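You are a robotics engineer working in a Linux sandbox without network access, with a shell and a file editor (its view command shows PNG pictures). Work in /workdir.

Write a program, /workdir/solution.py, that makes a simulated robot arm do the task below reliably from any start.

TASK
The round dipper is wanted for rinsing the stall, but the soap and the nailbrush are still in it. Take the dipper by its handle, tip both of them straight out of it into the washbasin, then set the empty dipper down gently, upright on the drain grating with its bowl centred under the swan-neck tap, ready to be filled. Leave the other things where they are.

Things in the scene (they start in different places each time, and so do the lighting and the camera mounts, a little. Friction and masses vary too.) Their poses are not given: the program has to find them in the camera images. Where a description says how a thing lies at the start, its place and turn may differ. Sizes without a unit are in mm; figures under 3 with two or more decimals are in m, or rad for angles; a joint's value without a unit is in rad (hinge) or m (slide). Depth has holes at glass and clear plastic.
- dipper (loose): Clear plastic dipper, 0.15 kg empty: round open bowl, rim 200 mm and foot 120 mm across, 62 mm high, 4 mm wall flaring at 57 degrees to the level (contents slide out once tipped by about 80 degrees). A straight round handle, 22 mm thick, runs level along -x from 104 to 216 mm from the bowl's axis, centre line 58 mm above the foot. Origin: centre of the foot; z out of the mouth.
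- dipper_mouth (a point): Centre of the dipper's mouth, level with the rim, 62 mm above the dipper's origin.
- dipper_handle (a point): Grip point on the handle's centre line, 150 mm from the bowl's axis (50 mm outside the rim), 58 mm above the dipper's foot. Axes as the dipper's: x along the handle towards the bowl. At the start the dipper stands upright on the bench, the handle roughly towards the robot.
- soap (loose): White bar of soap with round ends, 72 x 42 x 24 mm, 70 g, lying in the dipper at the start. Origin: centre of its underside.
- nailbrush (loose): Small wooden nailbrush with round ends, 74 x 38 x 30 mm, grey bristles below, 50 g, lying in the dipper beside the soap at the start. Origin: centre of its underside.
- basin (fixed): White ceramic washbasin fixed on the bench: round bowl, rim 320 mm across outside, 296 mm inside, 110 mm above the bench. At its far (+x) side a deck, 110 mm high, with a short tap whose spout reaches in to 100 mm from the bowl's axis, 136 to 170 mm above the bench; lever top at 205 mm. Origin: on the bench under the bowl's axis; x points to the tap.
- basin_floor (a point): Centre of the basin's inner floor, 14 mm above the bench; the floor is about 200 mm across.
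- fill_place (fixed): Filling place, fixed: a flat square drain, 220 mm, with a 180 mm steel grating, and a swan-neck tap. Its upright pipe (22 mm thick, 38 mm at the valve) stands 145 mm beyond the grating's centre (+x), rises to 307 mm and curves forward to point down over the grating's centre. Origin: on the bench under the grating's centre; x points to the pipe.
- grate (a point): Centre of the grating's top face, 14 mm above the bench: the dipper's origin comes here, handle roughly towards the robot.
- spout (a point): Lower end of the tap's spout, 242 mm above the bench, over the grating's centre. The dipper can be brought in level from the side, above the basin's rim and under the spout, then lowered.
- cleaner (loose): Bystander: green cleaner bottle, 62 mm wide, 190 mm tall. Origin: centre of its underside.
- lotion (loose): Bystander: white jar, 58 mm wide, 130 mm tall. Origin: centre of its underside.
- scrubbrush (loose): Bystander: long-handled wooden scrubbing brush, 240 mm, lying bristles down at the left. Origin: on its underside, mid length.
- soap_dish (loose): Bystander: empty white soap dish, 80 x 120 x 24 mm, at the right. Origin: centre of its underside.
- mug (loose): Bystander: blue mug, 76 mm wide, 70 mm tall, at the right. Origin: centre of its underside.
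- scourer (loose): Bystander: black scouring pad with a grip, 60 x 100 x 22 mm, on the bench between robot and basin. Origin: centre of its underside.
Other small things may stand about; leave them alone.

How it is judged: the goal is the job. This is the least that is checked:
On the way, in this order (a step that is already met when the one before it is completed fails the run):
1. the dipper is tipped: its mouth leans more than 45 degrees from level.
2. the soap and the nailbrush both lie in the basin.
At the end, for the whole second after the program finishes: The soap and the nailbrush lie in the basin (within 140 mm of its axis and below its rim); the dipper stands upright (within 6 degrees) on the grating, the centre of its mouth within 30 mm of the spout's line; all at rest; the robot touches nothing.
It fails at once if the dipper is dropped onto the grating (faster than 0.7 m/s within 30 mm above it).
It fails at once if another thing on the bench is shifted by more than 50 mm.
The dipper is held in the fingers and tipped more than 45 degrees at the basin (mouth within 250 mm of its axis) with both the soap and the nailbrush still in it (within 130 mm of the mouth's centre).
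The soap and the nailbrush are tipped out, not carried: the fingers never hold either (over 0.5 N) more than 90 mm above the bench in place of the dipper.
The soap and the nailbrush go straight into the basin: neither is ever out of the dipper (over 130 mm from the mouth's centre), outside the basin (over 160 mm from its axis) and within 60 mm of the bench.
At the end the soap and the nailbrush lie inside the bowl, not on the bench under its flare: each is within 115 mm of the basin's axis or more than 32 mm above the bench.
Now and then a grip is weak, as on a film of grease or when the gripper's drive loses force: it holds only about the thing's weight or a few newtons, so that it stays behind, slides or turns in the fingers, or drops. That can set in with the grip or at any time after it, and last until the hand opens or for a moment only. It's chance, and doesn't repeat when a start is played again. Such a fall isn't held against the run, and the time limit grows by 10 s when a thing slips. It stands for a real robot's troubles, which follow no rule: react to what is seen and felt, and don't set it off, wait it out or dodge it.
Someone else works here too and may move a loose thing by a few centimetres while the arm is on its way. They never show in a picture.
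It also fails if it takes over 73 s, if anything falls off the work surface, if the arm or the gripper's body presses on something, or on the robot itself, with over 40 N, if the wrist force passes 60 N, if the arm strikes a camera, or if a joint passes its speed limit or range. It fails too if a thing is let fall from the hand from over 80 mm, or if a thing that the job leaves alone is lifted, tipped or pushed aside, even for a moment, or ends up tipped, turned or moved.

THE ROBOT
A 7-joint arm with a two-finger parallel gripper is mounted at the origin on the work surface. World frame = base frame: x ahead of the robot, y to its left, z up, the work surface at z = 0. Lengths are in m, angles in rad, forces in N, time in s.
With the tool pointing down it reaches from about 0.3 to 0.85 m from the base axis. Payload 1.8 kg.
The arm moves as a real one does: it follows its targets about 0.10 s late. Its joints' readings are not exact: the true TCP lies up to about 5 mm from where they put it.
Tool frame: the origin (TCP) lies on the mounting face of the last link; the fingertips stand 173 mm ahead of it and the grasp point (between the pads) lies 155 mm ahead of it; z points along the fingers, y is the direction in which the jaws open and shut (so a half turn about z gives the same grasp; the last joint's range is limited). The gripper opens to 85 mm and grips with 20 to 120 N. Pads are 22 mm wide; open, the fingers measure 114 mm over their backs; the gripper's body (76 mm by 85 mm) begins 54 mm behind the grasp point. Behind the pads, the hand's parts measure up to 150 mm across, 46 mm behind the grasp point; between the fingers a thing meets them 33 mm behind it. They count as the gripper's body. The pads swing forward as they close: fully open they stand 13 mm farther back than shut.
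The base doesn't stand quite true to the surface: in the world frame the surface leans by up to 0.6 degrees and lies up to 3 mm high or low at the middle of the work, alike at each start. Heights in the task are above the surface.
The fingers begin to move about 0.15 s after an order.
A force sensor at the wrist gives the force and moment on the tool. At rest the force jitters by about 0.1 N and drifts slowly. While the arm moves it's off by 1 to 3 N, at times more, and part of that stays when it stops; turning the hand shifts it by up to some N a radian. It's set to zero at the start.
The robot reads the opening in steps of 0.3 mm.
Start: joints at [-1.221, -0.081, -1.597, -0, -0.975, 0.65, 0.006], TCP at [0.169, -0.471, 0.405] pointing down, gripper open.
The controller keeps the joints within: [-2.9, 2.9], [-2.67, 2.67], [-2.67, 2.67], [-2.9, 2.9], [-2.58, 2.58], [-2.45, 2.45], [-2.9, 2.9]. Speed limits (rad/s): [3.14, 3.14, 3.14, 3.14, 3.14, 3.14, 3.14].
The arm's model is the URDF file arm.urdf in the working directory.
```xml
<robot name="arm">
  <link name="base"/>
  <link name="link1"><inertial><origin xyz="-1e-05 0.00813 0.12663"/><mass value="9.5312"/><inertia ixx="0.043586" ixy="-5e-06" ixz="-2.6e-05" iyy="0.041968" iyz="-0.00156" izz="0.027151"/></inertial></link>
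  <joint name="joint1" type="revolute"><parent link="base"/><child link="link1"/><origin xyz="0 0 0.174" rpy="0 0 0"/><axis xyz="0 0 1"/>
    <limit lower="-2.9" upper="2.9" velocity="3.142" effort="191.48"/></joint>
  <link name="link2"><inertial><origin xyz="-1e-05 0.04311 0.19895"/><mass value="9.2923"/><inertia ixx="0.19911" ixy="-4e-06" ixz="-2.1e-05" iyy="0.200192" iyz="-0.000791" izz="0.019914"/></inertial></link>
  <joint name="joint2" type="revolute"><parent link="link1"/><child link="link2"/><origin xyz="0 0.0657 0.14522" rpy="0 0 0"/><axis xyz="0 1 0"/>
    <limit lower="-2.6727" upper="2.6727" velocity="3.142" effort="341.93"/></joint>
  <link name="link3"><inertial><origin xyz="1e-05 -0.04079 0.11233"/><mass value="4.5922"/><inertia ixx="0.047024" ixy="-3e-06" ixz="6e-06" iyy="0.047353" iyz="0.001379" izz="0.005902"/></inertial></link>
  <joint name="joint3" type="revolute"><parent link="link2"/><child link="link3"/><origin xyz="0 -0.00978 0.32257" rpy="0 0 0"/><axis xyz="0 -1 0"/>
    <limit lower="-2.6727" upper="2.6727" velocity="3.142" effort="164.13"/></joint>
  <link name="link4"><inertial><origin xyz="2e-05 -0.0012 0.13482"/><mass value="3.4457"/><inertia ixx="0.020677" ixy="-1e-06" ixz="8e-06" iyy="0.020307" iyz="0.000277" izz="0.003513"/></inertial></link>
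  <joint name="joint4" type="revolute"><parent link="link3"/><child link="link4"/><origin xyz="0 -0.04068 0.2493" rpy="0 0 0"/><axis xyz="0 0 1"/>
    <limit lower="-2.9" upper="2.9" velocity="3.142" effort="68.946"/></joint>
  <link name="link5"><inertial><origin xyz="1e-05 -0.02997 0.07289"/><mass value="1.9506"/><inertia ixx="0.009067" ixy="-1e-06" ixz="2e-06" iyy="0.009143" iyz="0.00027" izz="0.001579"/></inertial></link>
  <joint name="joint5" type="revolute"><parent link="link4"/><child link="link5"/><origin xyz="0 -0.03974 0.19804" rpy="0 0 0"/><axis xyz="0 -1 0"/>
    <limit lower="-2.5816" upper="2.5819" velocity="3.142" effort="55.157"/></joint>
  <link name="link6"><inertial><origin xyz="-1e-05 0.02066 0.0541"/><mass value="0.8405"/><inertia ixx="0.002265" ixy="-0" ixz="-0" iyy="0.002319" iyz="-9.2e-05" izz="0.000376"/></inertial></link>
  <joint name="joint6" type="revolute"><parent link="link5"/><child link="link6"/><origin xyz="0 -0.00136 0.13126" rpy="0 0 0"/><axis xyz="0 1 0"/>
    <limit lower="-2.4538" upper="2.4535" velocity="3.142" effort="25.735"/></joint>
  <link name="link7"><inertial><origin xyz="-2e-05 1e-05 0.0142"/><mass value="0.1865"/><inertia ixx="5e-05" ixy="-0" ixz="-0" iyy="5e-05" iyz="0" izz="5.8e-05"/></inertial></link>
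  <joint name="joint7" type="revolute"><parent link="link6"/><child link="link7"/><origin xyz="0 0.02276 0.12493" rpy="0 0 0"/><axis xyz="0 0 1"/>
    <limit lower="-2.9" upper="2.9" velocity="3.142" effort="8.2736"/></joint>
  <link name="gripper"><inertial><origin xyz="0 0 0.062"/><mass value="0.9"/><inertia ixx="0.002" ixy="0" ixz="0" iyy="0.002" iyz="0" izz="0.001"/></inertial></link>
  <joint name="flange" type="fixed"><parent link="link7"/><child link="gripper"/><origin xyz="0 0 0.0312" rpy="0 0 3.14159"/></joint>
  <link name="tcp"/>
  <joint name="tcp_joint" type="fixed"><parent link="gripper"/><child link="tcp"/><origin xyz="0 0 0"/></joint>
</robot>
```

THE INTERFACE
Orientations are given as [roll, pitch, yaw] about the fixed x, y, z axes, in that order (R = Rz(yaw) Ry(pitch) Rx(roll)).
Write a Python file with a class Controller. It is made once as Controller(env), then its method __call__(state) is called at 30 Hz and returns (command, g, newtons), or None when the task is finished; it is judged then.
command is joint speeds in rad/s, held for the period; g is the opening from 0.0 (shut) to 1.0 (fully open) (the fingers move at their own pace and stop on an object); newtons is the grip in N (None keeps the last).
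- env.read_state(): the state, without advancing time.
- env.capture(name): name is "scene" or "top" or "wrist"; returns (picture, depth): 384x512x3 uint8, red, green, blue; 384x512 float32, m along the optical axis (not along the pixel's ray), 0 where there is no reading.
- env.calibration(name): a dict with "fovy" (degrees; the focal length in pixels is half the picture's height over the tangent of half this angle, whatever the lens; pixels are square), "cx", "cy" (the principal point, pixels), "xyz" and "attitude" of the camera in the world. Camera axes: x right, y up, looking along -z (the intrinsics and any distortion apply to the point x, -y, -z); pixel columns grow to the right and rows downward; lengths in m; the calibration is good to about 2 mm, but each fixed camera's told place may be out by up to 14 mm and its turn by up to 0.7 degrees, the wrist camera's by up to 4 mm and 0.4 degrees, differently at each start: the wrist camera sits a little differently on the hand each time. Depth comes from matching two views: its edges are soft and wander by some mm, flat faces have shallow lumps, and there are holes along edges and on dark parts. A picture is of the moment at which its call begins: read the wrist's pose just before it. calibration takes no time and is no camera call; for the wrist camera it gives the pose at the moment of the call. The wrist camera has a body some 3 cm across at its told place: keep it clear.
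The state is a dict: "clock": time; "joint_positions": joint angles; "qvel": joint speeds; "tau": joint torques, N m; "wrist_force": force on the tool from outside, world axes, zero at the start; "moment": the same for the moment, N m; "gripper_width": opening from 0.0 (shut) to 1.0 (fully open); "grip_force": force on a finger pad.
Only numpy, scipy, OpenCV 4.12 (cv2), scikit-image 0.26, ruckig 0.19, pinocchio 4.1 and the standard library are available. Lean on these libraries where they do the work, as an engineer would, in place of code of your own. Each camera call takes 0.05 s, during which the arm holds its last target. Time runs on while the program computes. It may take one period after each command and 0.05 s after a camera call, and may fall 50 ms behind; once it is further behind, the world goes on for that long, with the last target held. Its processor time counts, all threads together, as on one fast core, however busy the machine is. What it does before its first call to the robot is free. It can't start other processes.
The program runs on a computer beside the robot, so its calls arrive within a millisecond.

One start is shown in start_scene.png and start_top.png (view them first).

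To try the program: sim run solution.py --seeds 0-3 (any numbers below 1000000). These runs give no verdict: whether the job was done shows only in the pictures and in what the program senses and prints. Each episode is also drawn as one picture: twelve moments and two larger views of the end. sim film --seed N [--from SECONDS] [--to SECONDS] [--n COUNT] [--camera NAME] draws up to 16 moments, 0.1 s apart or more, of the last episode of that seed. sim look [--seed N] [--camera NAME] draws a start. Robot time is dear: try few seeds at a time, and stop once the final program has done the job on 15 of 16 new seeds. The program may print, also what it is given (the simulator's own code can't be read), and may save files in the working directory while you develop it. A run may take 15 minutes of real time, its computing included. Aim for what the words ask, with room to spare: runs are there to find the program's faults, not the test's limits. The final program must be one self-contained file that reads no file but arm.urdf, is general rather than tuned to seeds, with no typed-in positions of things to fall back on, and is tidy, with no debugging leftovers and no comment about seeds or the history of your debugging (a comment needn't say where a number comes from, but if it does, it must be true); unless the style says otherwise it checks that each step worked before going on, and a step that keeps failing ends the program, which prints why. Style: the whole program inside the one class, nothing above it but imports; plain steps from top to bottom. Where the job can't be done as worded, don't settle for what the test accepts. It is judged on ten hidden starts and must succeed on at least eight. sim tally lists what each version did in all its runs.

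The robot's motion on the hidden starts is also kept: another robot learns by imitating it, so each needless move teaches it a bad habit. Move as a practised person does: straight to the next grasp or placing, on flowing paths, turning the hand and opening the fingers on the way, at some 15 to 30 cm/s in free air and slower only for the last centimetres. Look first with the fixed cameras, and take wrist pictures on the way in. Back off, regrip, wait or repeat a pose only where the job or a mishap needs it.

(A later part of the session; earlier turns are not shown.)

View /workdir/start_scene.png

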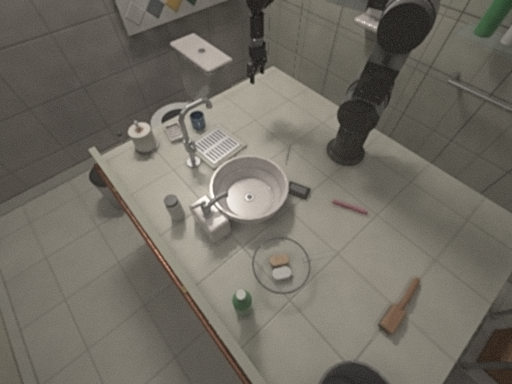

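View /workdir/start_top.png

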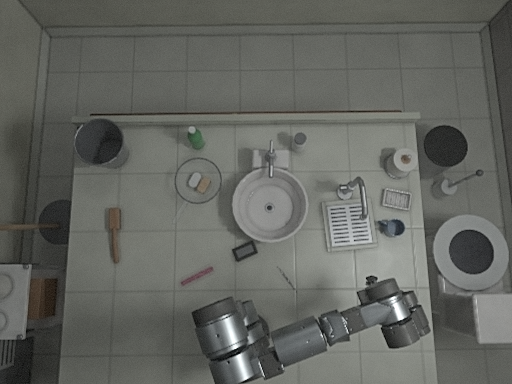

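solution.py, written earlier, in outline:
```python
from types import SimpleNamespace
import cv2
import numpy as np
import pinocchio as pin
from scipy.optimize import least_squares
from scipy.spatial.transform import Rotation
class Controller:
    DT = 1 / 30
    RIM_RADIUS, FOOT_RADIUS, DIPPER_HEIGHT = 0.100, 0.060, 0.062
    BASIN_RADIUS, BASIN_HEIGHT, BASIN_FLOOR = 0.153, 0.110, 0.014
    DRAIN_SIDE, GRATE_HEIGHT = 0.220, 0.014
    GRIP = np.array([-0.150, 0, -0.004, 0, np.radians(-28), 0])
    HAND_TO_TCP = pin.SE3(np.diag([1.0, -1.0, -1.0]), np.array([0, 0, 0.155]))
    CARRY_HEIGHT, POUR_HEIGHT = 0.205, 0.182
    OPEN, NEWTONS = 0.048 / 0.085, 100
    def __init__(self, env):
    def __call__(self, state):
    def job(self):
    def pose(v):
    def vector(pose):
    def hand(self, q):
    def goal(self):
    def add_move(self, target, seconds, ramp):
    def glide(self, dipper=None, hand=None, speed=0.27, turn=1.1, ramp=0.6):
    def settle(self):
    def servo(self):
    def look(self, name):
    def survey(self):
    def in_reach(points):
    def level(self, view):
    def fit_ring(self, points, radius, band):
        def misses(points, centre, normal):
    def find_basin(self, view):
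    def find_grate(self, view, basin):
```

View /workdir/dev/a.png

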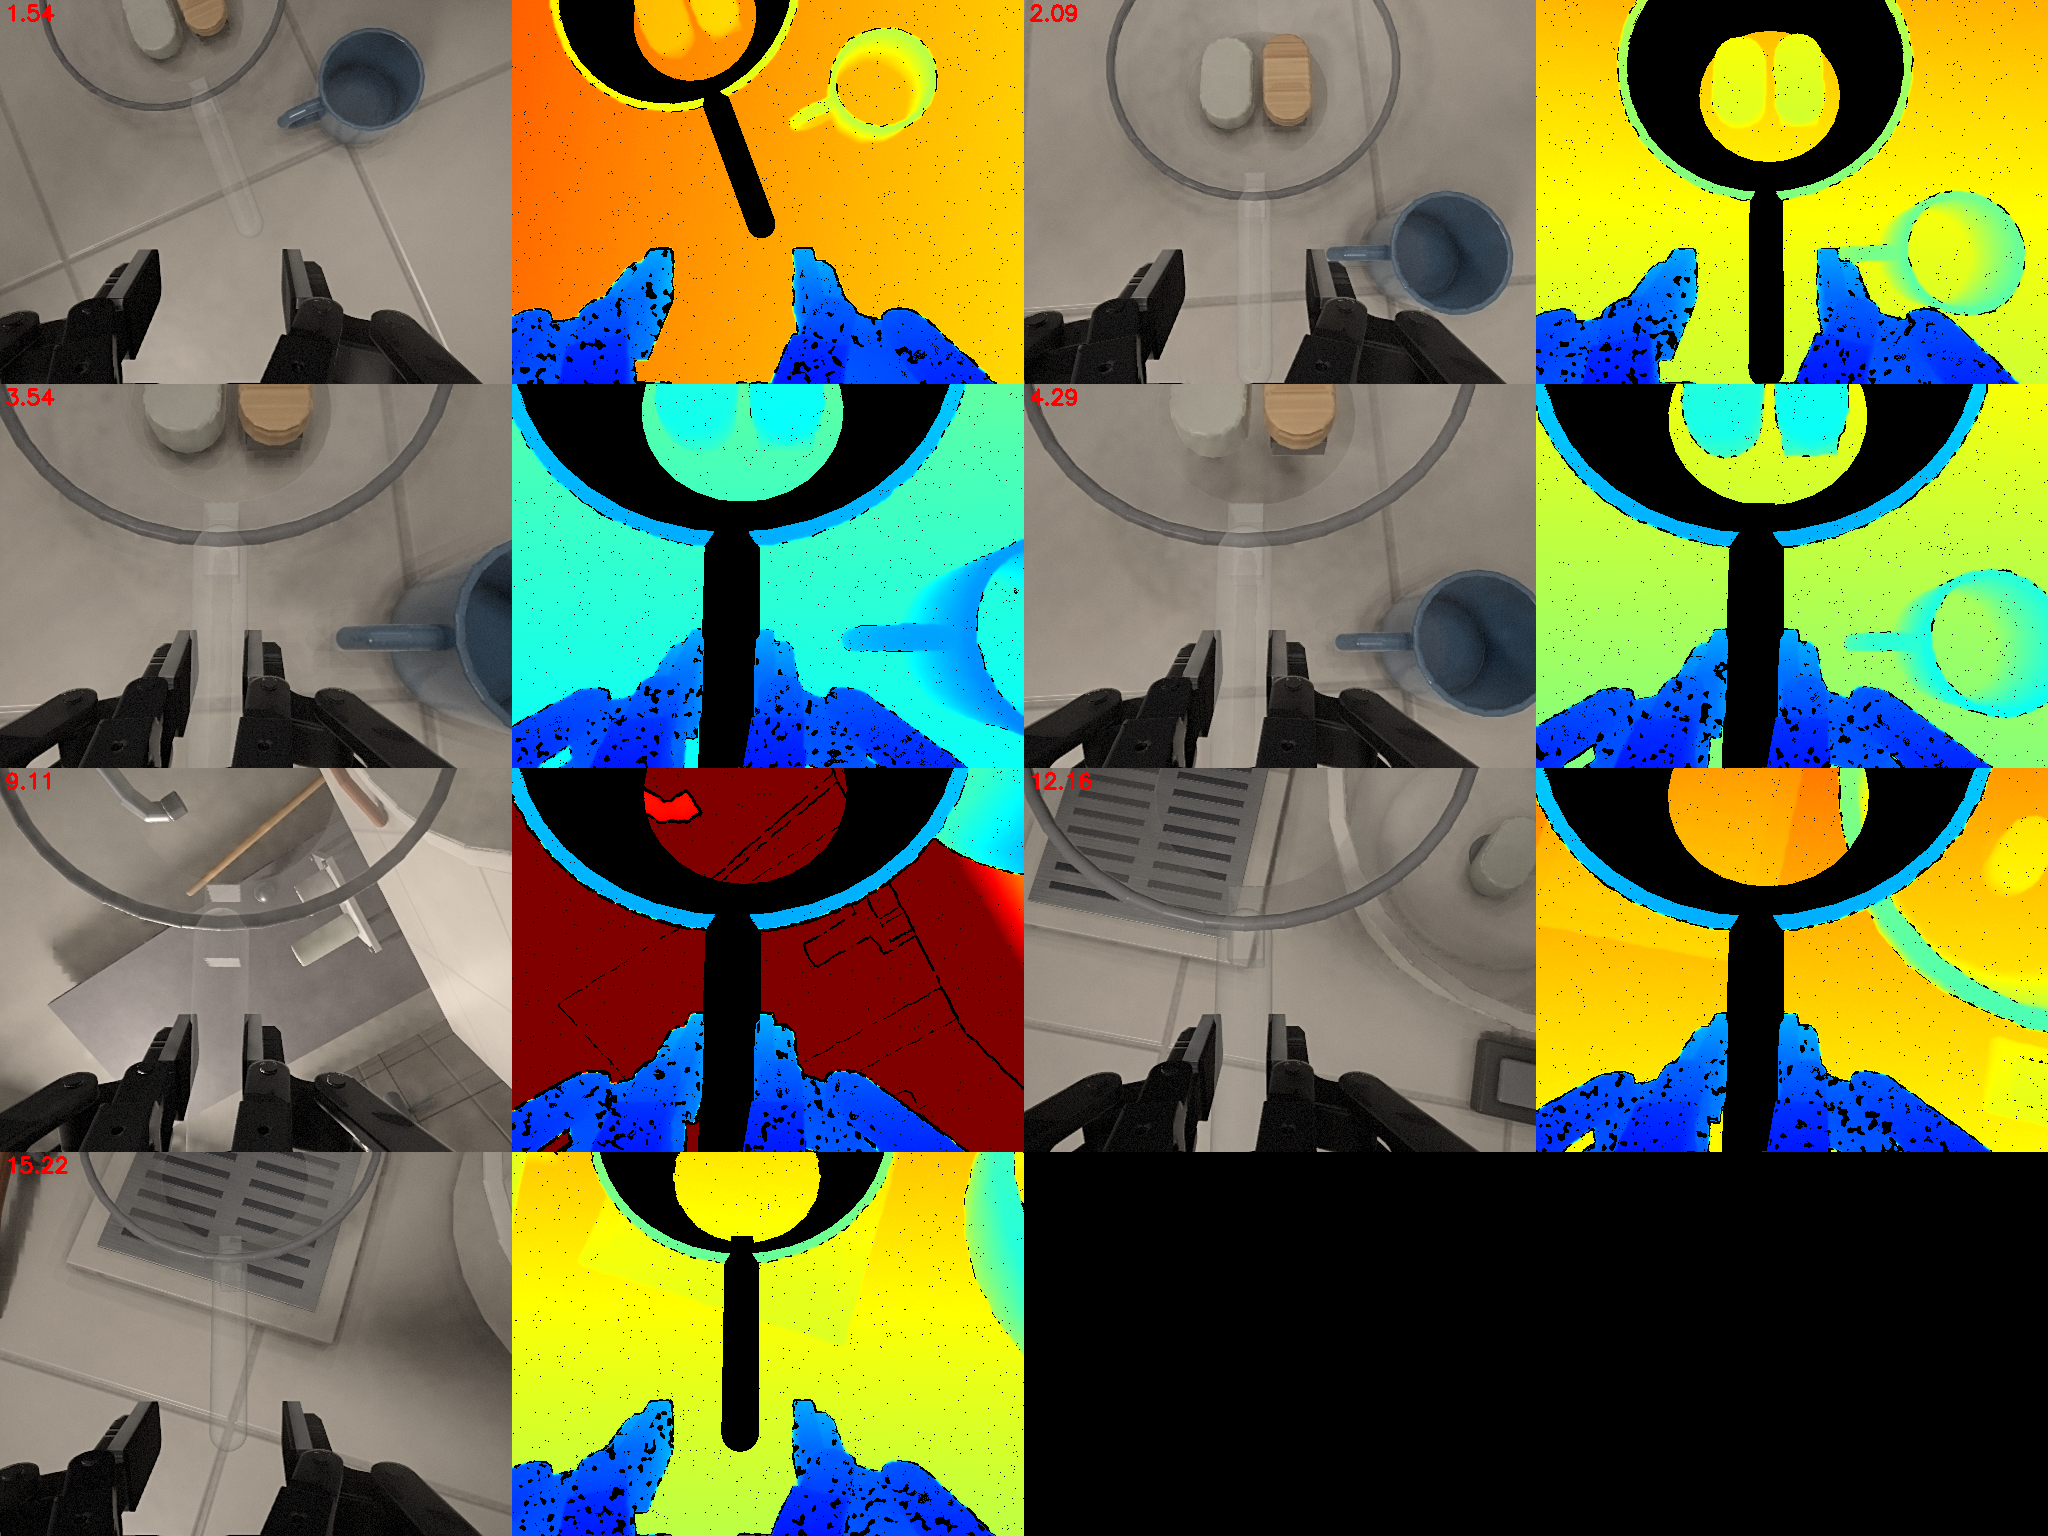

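```bash
cd /workdir; cat > dev/mom.py <<'E'
import pickle,sys,numpy as np,pinocchio as pin
sys.path.insert(0,'.'); np.set_printoptions(precision=3,suppress=True,linewidth=220)
from solution import Controller
c=Controller(None)
for tag,ta,tb in (('22827',4.0,13.4),('26754',6.4,15.3)):
  log,pics=pickle.load(open('data/r_%s.pkl'%tag,'rb'))
  t=np.array([l['clock'] for l in log]); V=[];H=[]
  for l in log:
    J=pin.computeFrameJacobian(c.model,c.data,l['joint_positions'],c.tcp,pin.LOCAL_WORLD_ALIGNED); h=c.hand(l['joint_positions']); v=J@l['qvel']
    V.append(v[:3]+np.cross(v[3:],-.1*h.rotation[:,2])); H.append(h)
  V=np.array(V); A=np.gradient(V,t,axis=0); B=np.r_[[[0,0,0]],np.diff(V,axis=0)/np.diff(t)[:,None]]
  for i in range(len(t)):
    if tag=='22827' and (3.7<t[i]<5 or 6.4<t[i]<7.2 or 12<t[i]<12.8):
      R=H[i].rotation; lever=-0.077*R[:,2]+ (0.27 if t[i]<8.5 else .15)*(.155*-R[:,2]+.135*R@pin.exp3(np.array([0,np.radians(28),0]))[:,0])
      r=[R.T@(log[i]['moment']-np.cross(lever,[0,0,-9.81]-a)) for a in (0*A[i],A[i],B[i])]
      print('%.2f'%t[i],V[i],*[x.round(2) for x in r])
E
python3 dev/mom.py
```

```text
3.73 [-0.    -0.001 -0.   ] [ 0.09 -0.85  0.06] [ 0.09 -0.86  0.06] [ 0.09 -0.86  0.06]
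3.76 [-0. -0. -0.] [ 0.1  -0.85  0.05] [ 0.1  -0.84  0.06] [ 0.1  -0.85  0.06]
3.79 [-0.  0. -0.] [ 0.1  -0.84  0.06] [ 0.1  -0.84  0.06] [ 0.1  -0.84  0.06]
3.83 [-0. -0.  0.] [ 0.1  -0.84  0.07] [ 0.11 -0.84  0.07] [ 0.1  -0.84  0.07]
3.86 [-0.003  0.001  0.006] [ 0.09 -0.78  0.07] [ 0.1  -0.8   0.08] [ 0.09 -0.79  0.07]
3.89 [-0.008  0.009  0.023] [-0.01 -0.4   0.06] [ 0.03 -0.44  0.07] [ 0.02 -0.43  0.07]
3.92 [-0.014  0.023  0.048] [-0.12 -0.3  -0.02] [-0.07 -0.35 -0.01] [-0.06 -0.35 -0.01]
3.96 [-0.017  0.034  0.071] [-0.12  0.01 -0.01] [-0.07 -0.04 -0.  ] [-0.07 -0.05 -0.  ]
3.99 [-0.018  0.048  0.088] [-0.04  0.29  0.02] [-0.02  0.22  0.02] [0.02 0.25 0.03]
4.03 [-0.012  0.042  0.117] [0.09 0.33 0.04] [0.03 0.21 0.02] [0.07 0.23 0.03]
4.06 [-0.001  0.016  0.158] [0.21 0.29 0.07] [0.08 0.15 0.04] [0.1  0.14 0.04]
4.09 [ 0.007 -0.019  0.198] [0.22 0.29 0.06] [0.09 0.17 0.04] [0.08 0.15 0.03]
4.12 [ 0.012 -0.046  0.227] [0.12 0.22 0.04] [0.06 0.15 0.03] [0.01 0.12 0.02]
4.16 [ 0.013 -0.051  0.241] [0.01 0.13 0.02] [0.02 0.11 0.02] [-0.01  0.09  0.02]
4.19 [ 0.011 -0.042  0.241] [-0.08  0.09 -0.  ] [-0.02  0.12  0.01] [-0.04  0.1   0.01]
4.22 [ 0.008 -0.023  0.232] [-0.11  0.06 -0.  ] [-0.03  0.1   0.01] [-0.03  0.1   0.01]
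4.26 [ 0.004 -0.003  0.219] [-0.08  0.02 -0.  ] [-0.02  0.08  0.01] [0.   0.07 0.02]
4.29 [-0.001  0.009  0.205] [-0.02  0.05  0.02] [-0.    0.1   0.02] [0.03 0.11 0.03]
4.38 [ 0.015 -0.022  0.16 ] [0.25 0.09 0.08] [0.21 0.23 0.07] [0.2  0.12 0.07]
4.41 [ 0.011 -0.032  0.1  ] [-0.   -0.17  0.03] [0.07 0.02 0.05] [-0.04  0.01  0.02]
4.44 [-0.025  0.015  0.071] [-0.34 -0.18 -0.07] [-0.16 -0.09 -0.03] [-0.16  0.02 -0.03]
4.47 [-0.039  0.06   0.097] [-0.21  0.22 -0.05] [-0.1   0.11 -0.03] [-0.03  0.2  -0.01]
4.51 [-0.015  0.067  0.145] [0.07 0.51 0.05] [0.03 0.31 0.04] [0.11 0.3  0.06]
4.54 [0.008 0.039 0.185] [0.27 0.36 0.08] [0.13 0.23 0.05] [0.15 0.17 0.06]
4.58 [ 0.007 -0.001  0.204] [0.24 0.11 0.08] [0.12 0.1  0.06] [0.07 0.06 0.04]
4.61 [ 0.    -0.016  0.203] [0.04 0.04 0.03] [0.06 0.07 0.04] [-0.03  0.06  0.02]
4.64 [0.004 0.012 0.184] [-0.25  0.04 -0.04] [-0.07  0.1  -0.  ] [-0.13  0.09 -0.02]
4.67 [0.008 0.07  0.16 ] [-0.35  0.03 -0.06] [-0.15  0.06 -0.02] [-0.11  0.09 -0.01]
4.71 [0.014 0.111 0.153] [-0.11  0.12  0.  ] [0.03 0.15 0.03] [0.06 0.12 0.04]
4.74 [0.015 0.137 0.136] [-0.11  0.07  0.01] [0.02 0.16 0.04] [-0.    0.12  0.03]
4.78 [0.01  0.176 0.099] [-0.22 -0.06 -0.04] [-0.07  0.07 -0.  ] [-0.06  0.07 -0.  ]
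4.81 [0.007 0.21  0.055] [-0.12 -0.08 -0.01] [0.01 0.04 0.02] [0.02 0.05 0.03]
4.84 [0.004 0.239 0.021] [-0.12 -0.01 -0.01] [-0.01  0.07  0.01] [0.   0.09 0.02]
4.88 [0.    0.261 0.003] [-0.08  0.1  -0.  ] [-0.01  0.13  0.01] [0.01 0.16 0.02]
4.91 [ 0.002  0.273 -0.003] [0.01 0.12 0.01] [0.03 0.12 0.01] [0.06 0.13 0.02]
4.94 [ 0.005  0.274 -0.002] [0.02 0.15 0.03] [0.02 0.14 0.03] [0.02 0.14 0.03]
4.97 [ 0.008  0.273 -0.001] [0.05 0.11 0.03] [0.04 0.11 0.03] [0.05 0.1  0.03]
6.41 [ 0.007  0.271 -0.   ] [0.03 0.11 0.01] [0.03 0.11 0.01] [0.03 0.11 0.01]
6.44 [0.005 0.271 0.004] [0.01 0.13 0.02] [0.01 0.11 0.02] [0.01 0.12 0.02]
6.47 [0.002 0.27  0.016] [0.01 0.17 0.  ] [0.   0.14 0.  ] [0.   0.15 0.  ]
6.51 [0.014 0.269 0.017] [0.02 0.17 0.01] [0.01 0.19 0.01] [0.02 0.12 0.01]
6.54 [ 0.007  0.263 -0.009] [ 0.07 -0.1   0.03] [0.03 0.05 0.02] [ 0.04 -0.01  0.02]
6.58 [-0.027  0.25  -0.046] [ 0.1  -0.25  0.03] [ 0.03 -0.11  0.01] [ 0.04 -0.04  0.02]
6.61 [-0.04   0.233 -0.055] [0.12 0.08 0.02] [0.04 0.06 0.  ] [0.05 0.14 0.01]
6.64 [-0.026  0.214 -0.034] [0.11 0.35 0.03] [0.02 0.22 0.01] [0.03 0.24 0.01]
6.67 [-0.008  0.189 -0.003] [0.14 0.36 0.04] [-0.04  0.19 -0.  ] [0.04 0.22 0.02]
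6.71 [0.026 0.124 0.029] [0.36 0.33 0.1 ] [0.19 0.19 0.06] [0.09 0.13 0.04]
6.74 [0.038 0.108 0.047] [0.04 0.17 0.01] [0.02 0.13 0.01] [-0.02  0.08 -0.  ]
6.78 [0.031 0.112 0.048] [-0.2  -0.04 -0.06] [-0.22  0.   -0.06] [-0.18 -0.02 -0.05]
6.81 [0.014 0.097 0.044] [ 0.22 -0.02  0.06] [0.08 0.02 0.02] [0.16 0.05 0.04]
6.84 [0.008 0.041 0.04 ] [0.37 0.07 0.1 ] [0.17 0.08 0.05] [0.14 0.09 0.05]
6.88 [ 0.011 -0.002  0.039] [0.14 0.16 0.04] [0.02 0.12 0.01] [-0.03  0.15  0.  ]
6.91 [ 0.026 -0.021  0.047] [0.03 0.21 0.01] [-0.03  0.14 -0.  ] [-0.05  0.14 -0.  ]
6.94 [ 0.041 -0.035  0.058] [0.04 0.21 0.03] [-0.01  0.14  0.01] [-0.01  0.13  0.01]
6.97 [ 0.051 -0.05   0.063] [0.05 0.16 0.03] [-0.    0.14  0.02] [-0.01  0.1   0.02]
7.01 [ 0.046 -0.061  0.061] [0.02 0.03 0.03] [-0.01  0.07  0.02] [-0.03  0.05  0.02]
7.04 [ 0.035 -0.064  0.053] [-0.04 -0.01  0.01] [-0.05  0.04  0.01] [-0.06  0.04  0.01]
7.08 [ 0.026 -0.062  0.043] [-0.06  0.02  0.02] [-0.05  0.06  0.02] [-0.06  0.08  0.02]
7.11 [ 0.023 -0.06   0.036] [-0.05  0.06  0.02] [-0.05  0.08  0.02] [-0.05  0.09  0.02]
7.14 [ 0.023 -0.059  0.034] [-0.05  0.11  0.03] [-0.05  0.1   0.03] [-0.06  0.11  0.03]
7.17 [ 0.029 -0.06   0.035] [-0.03  0.12  0.02] [-0.03  0.1   0.02] [-0.03  0.1   0.02]
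12.03 [-0.005  0.216 -0.001] [0.02 0.07 0.01] [0.03 0.06 0.01] [0.03 0.06 0.01]
12.06 [-0.004  0.217  0.   ] [0.02 0.07 0.01] [0.02 0.06 0.01] [0.02 0.06 0.01]
12.09 [-0.003  0.217  0.002] [0.02 0.04 0.01] [0.02 0.04 0.01] [0.02 0.04 0.01]
12.12 [-0.002  0.218  0.002] [0.02 0.04 0.02] [0.02 0.04 0.02] [0.02 0.04 0.02]
12.16 [-0.003  0.218  0.001] [0.03 0.06 0.02] [-0.01  0.06  0.01] [0.03 0.06 0.02]
12.29 [0.012 0.005 0.003] [0.25 0.01 0.05] [ 0.22 -0.    0.05] [0.07 0.02 0.02]
12.32 [0.011 0.011 0.009] [-0.2   0.07 -0.02] [-0.01  0.04  0.01] [-0.18  0.06 -0.02]
12.36 [0.006 0.123 0.013] [-0.55  0.18 -0.09] [-0.2   0.1  -0.04] [-0.19  0.12 -0.03]
12.39 [0.017 0.23  0.015] [-0.23  0.17 -0.02] [-0.03  0.12  0.01] [0.11 0.08 0.03]
12.43 [0.022 0.248 0.009] [0.04 0.02 0.03] [0.04 0.04 0.03] [0.09 0.01 0.03]
12.46 [ 0.023  0.232 -0.013] [ 0.12 -0.04  0.04] [0.06 0.04 0.03] [0.07 0.01 0.03]
12.49 [ 0.019  0.206 -0.045] [ 0.13 -0.09  0.04] [0.04 0.02 0.03] [0.05 0.01 0.03]
12.53 [ 0.013  0.176 -0.084] [ 0.14 -0.07  0.04] [0.05 0.03 0.02] [0.05 0.04 0.02]
12.56 [ 0.012  0.147 -0.118] [ 0.15 -0.06  0.04] [0.06 0.02 0.03] [0.06 0.04 0.03]
12.59 [ 0.017  0.124 -0.147] [0.1  0.02 0.02] [0.03 0.06 0.01] [0.02 0.08 0.01]
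12.62 [ 0.024  0.111 -0.165] [0.08 0.03 0.03] [0.03 0.04 0.02] [0.03 0.06 0.02]
12.66 [ 0.03   0.095 -0.16 ] [0.09 0.11 0.03] [0.05 0.05 0.03] [0.04 0.1  0.03]
12.69 [ 0.052  0.09  -0.132] [0.05 0.21 0.01] [0.02 0.14 0.01] [0.02 0.1  0.01]
12.72 [ 0.064  0.083 -0.128] [0.06 0.04 0.02] [0.03 0.07 0.02] [0.03 0.   0.02]
12.76 [ 0.046  0.07  -0.15 ] [ 0.05 -0.14  0.02] [ 0.02 -0.02  0.02] [ 0.03 -0.04  0.02]
12.79 [ 0.022  0.049 -0.174] [ 0.09 -0.1   0.03] [ 0.03 -0.01  0.01] [0.05 0.03 0.02]
```

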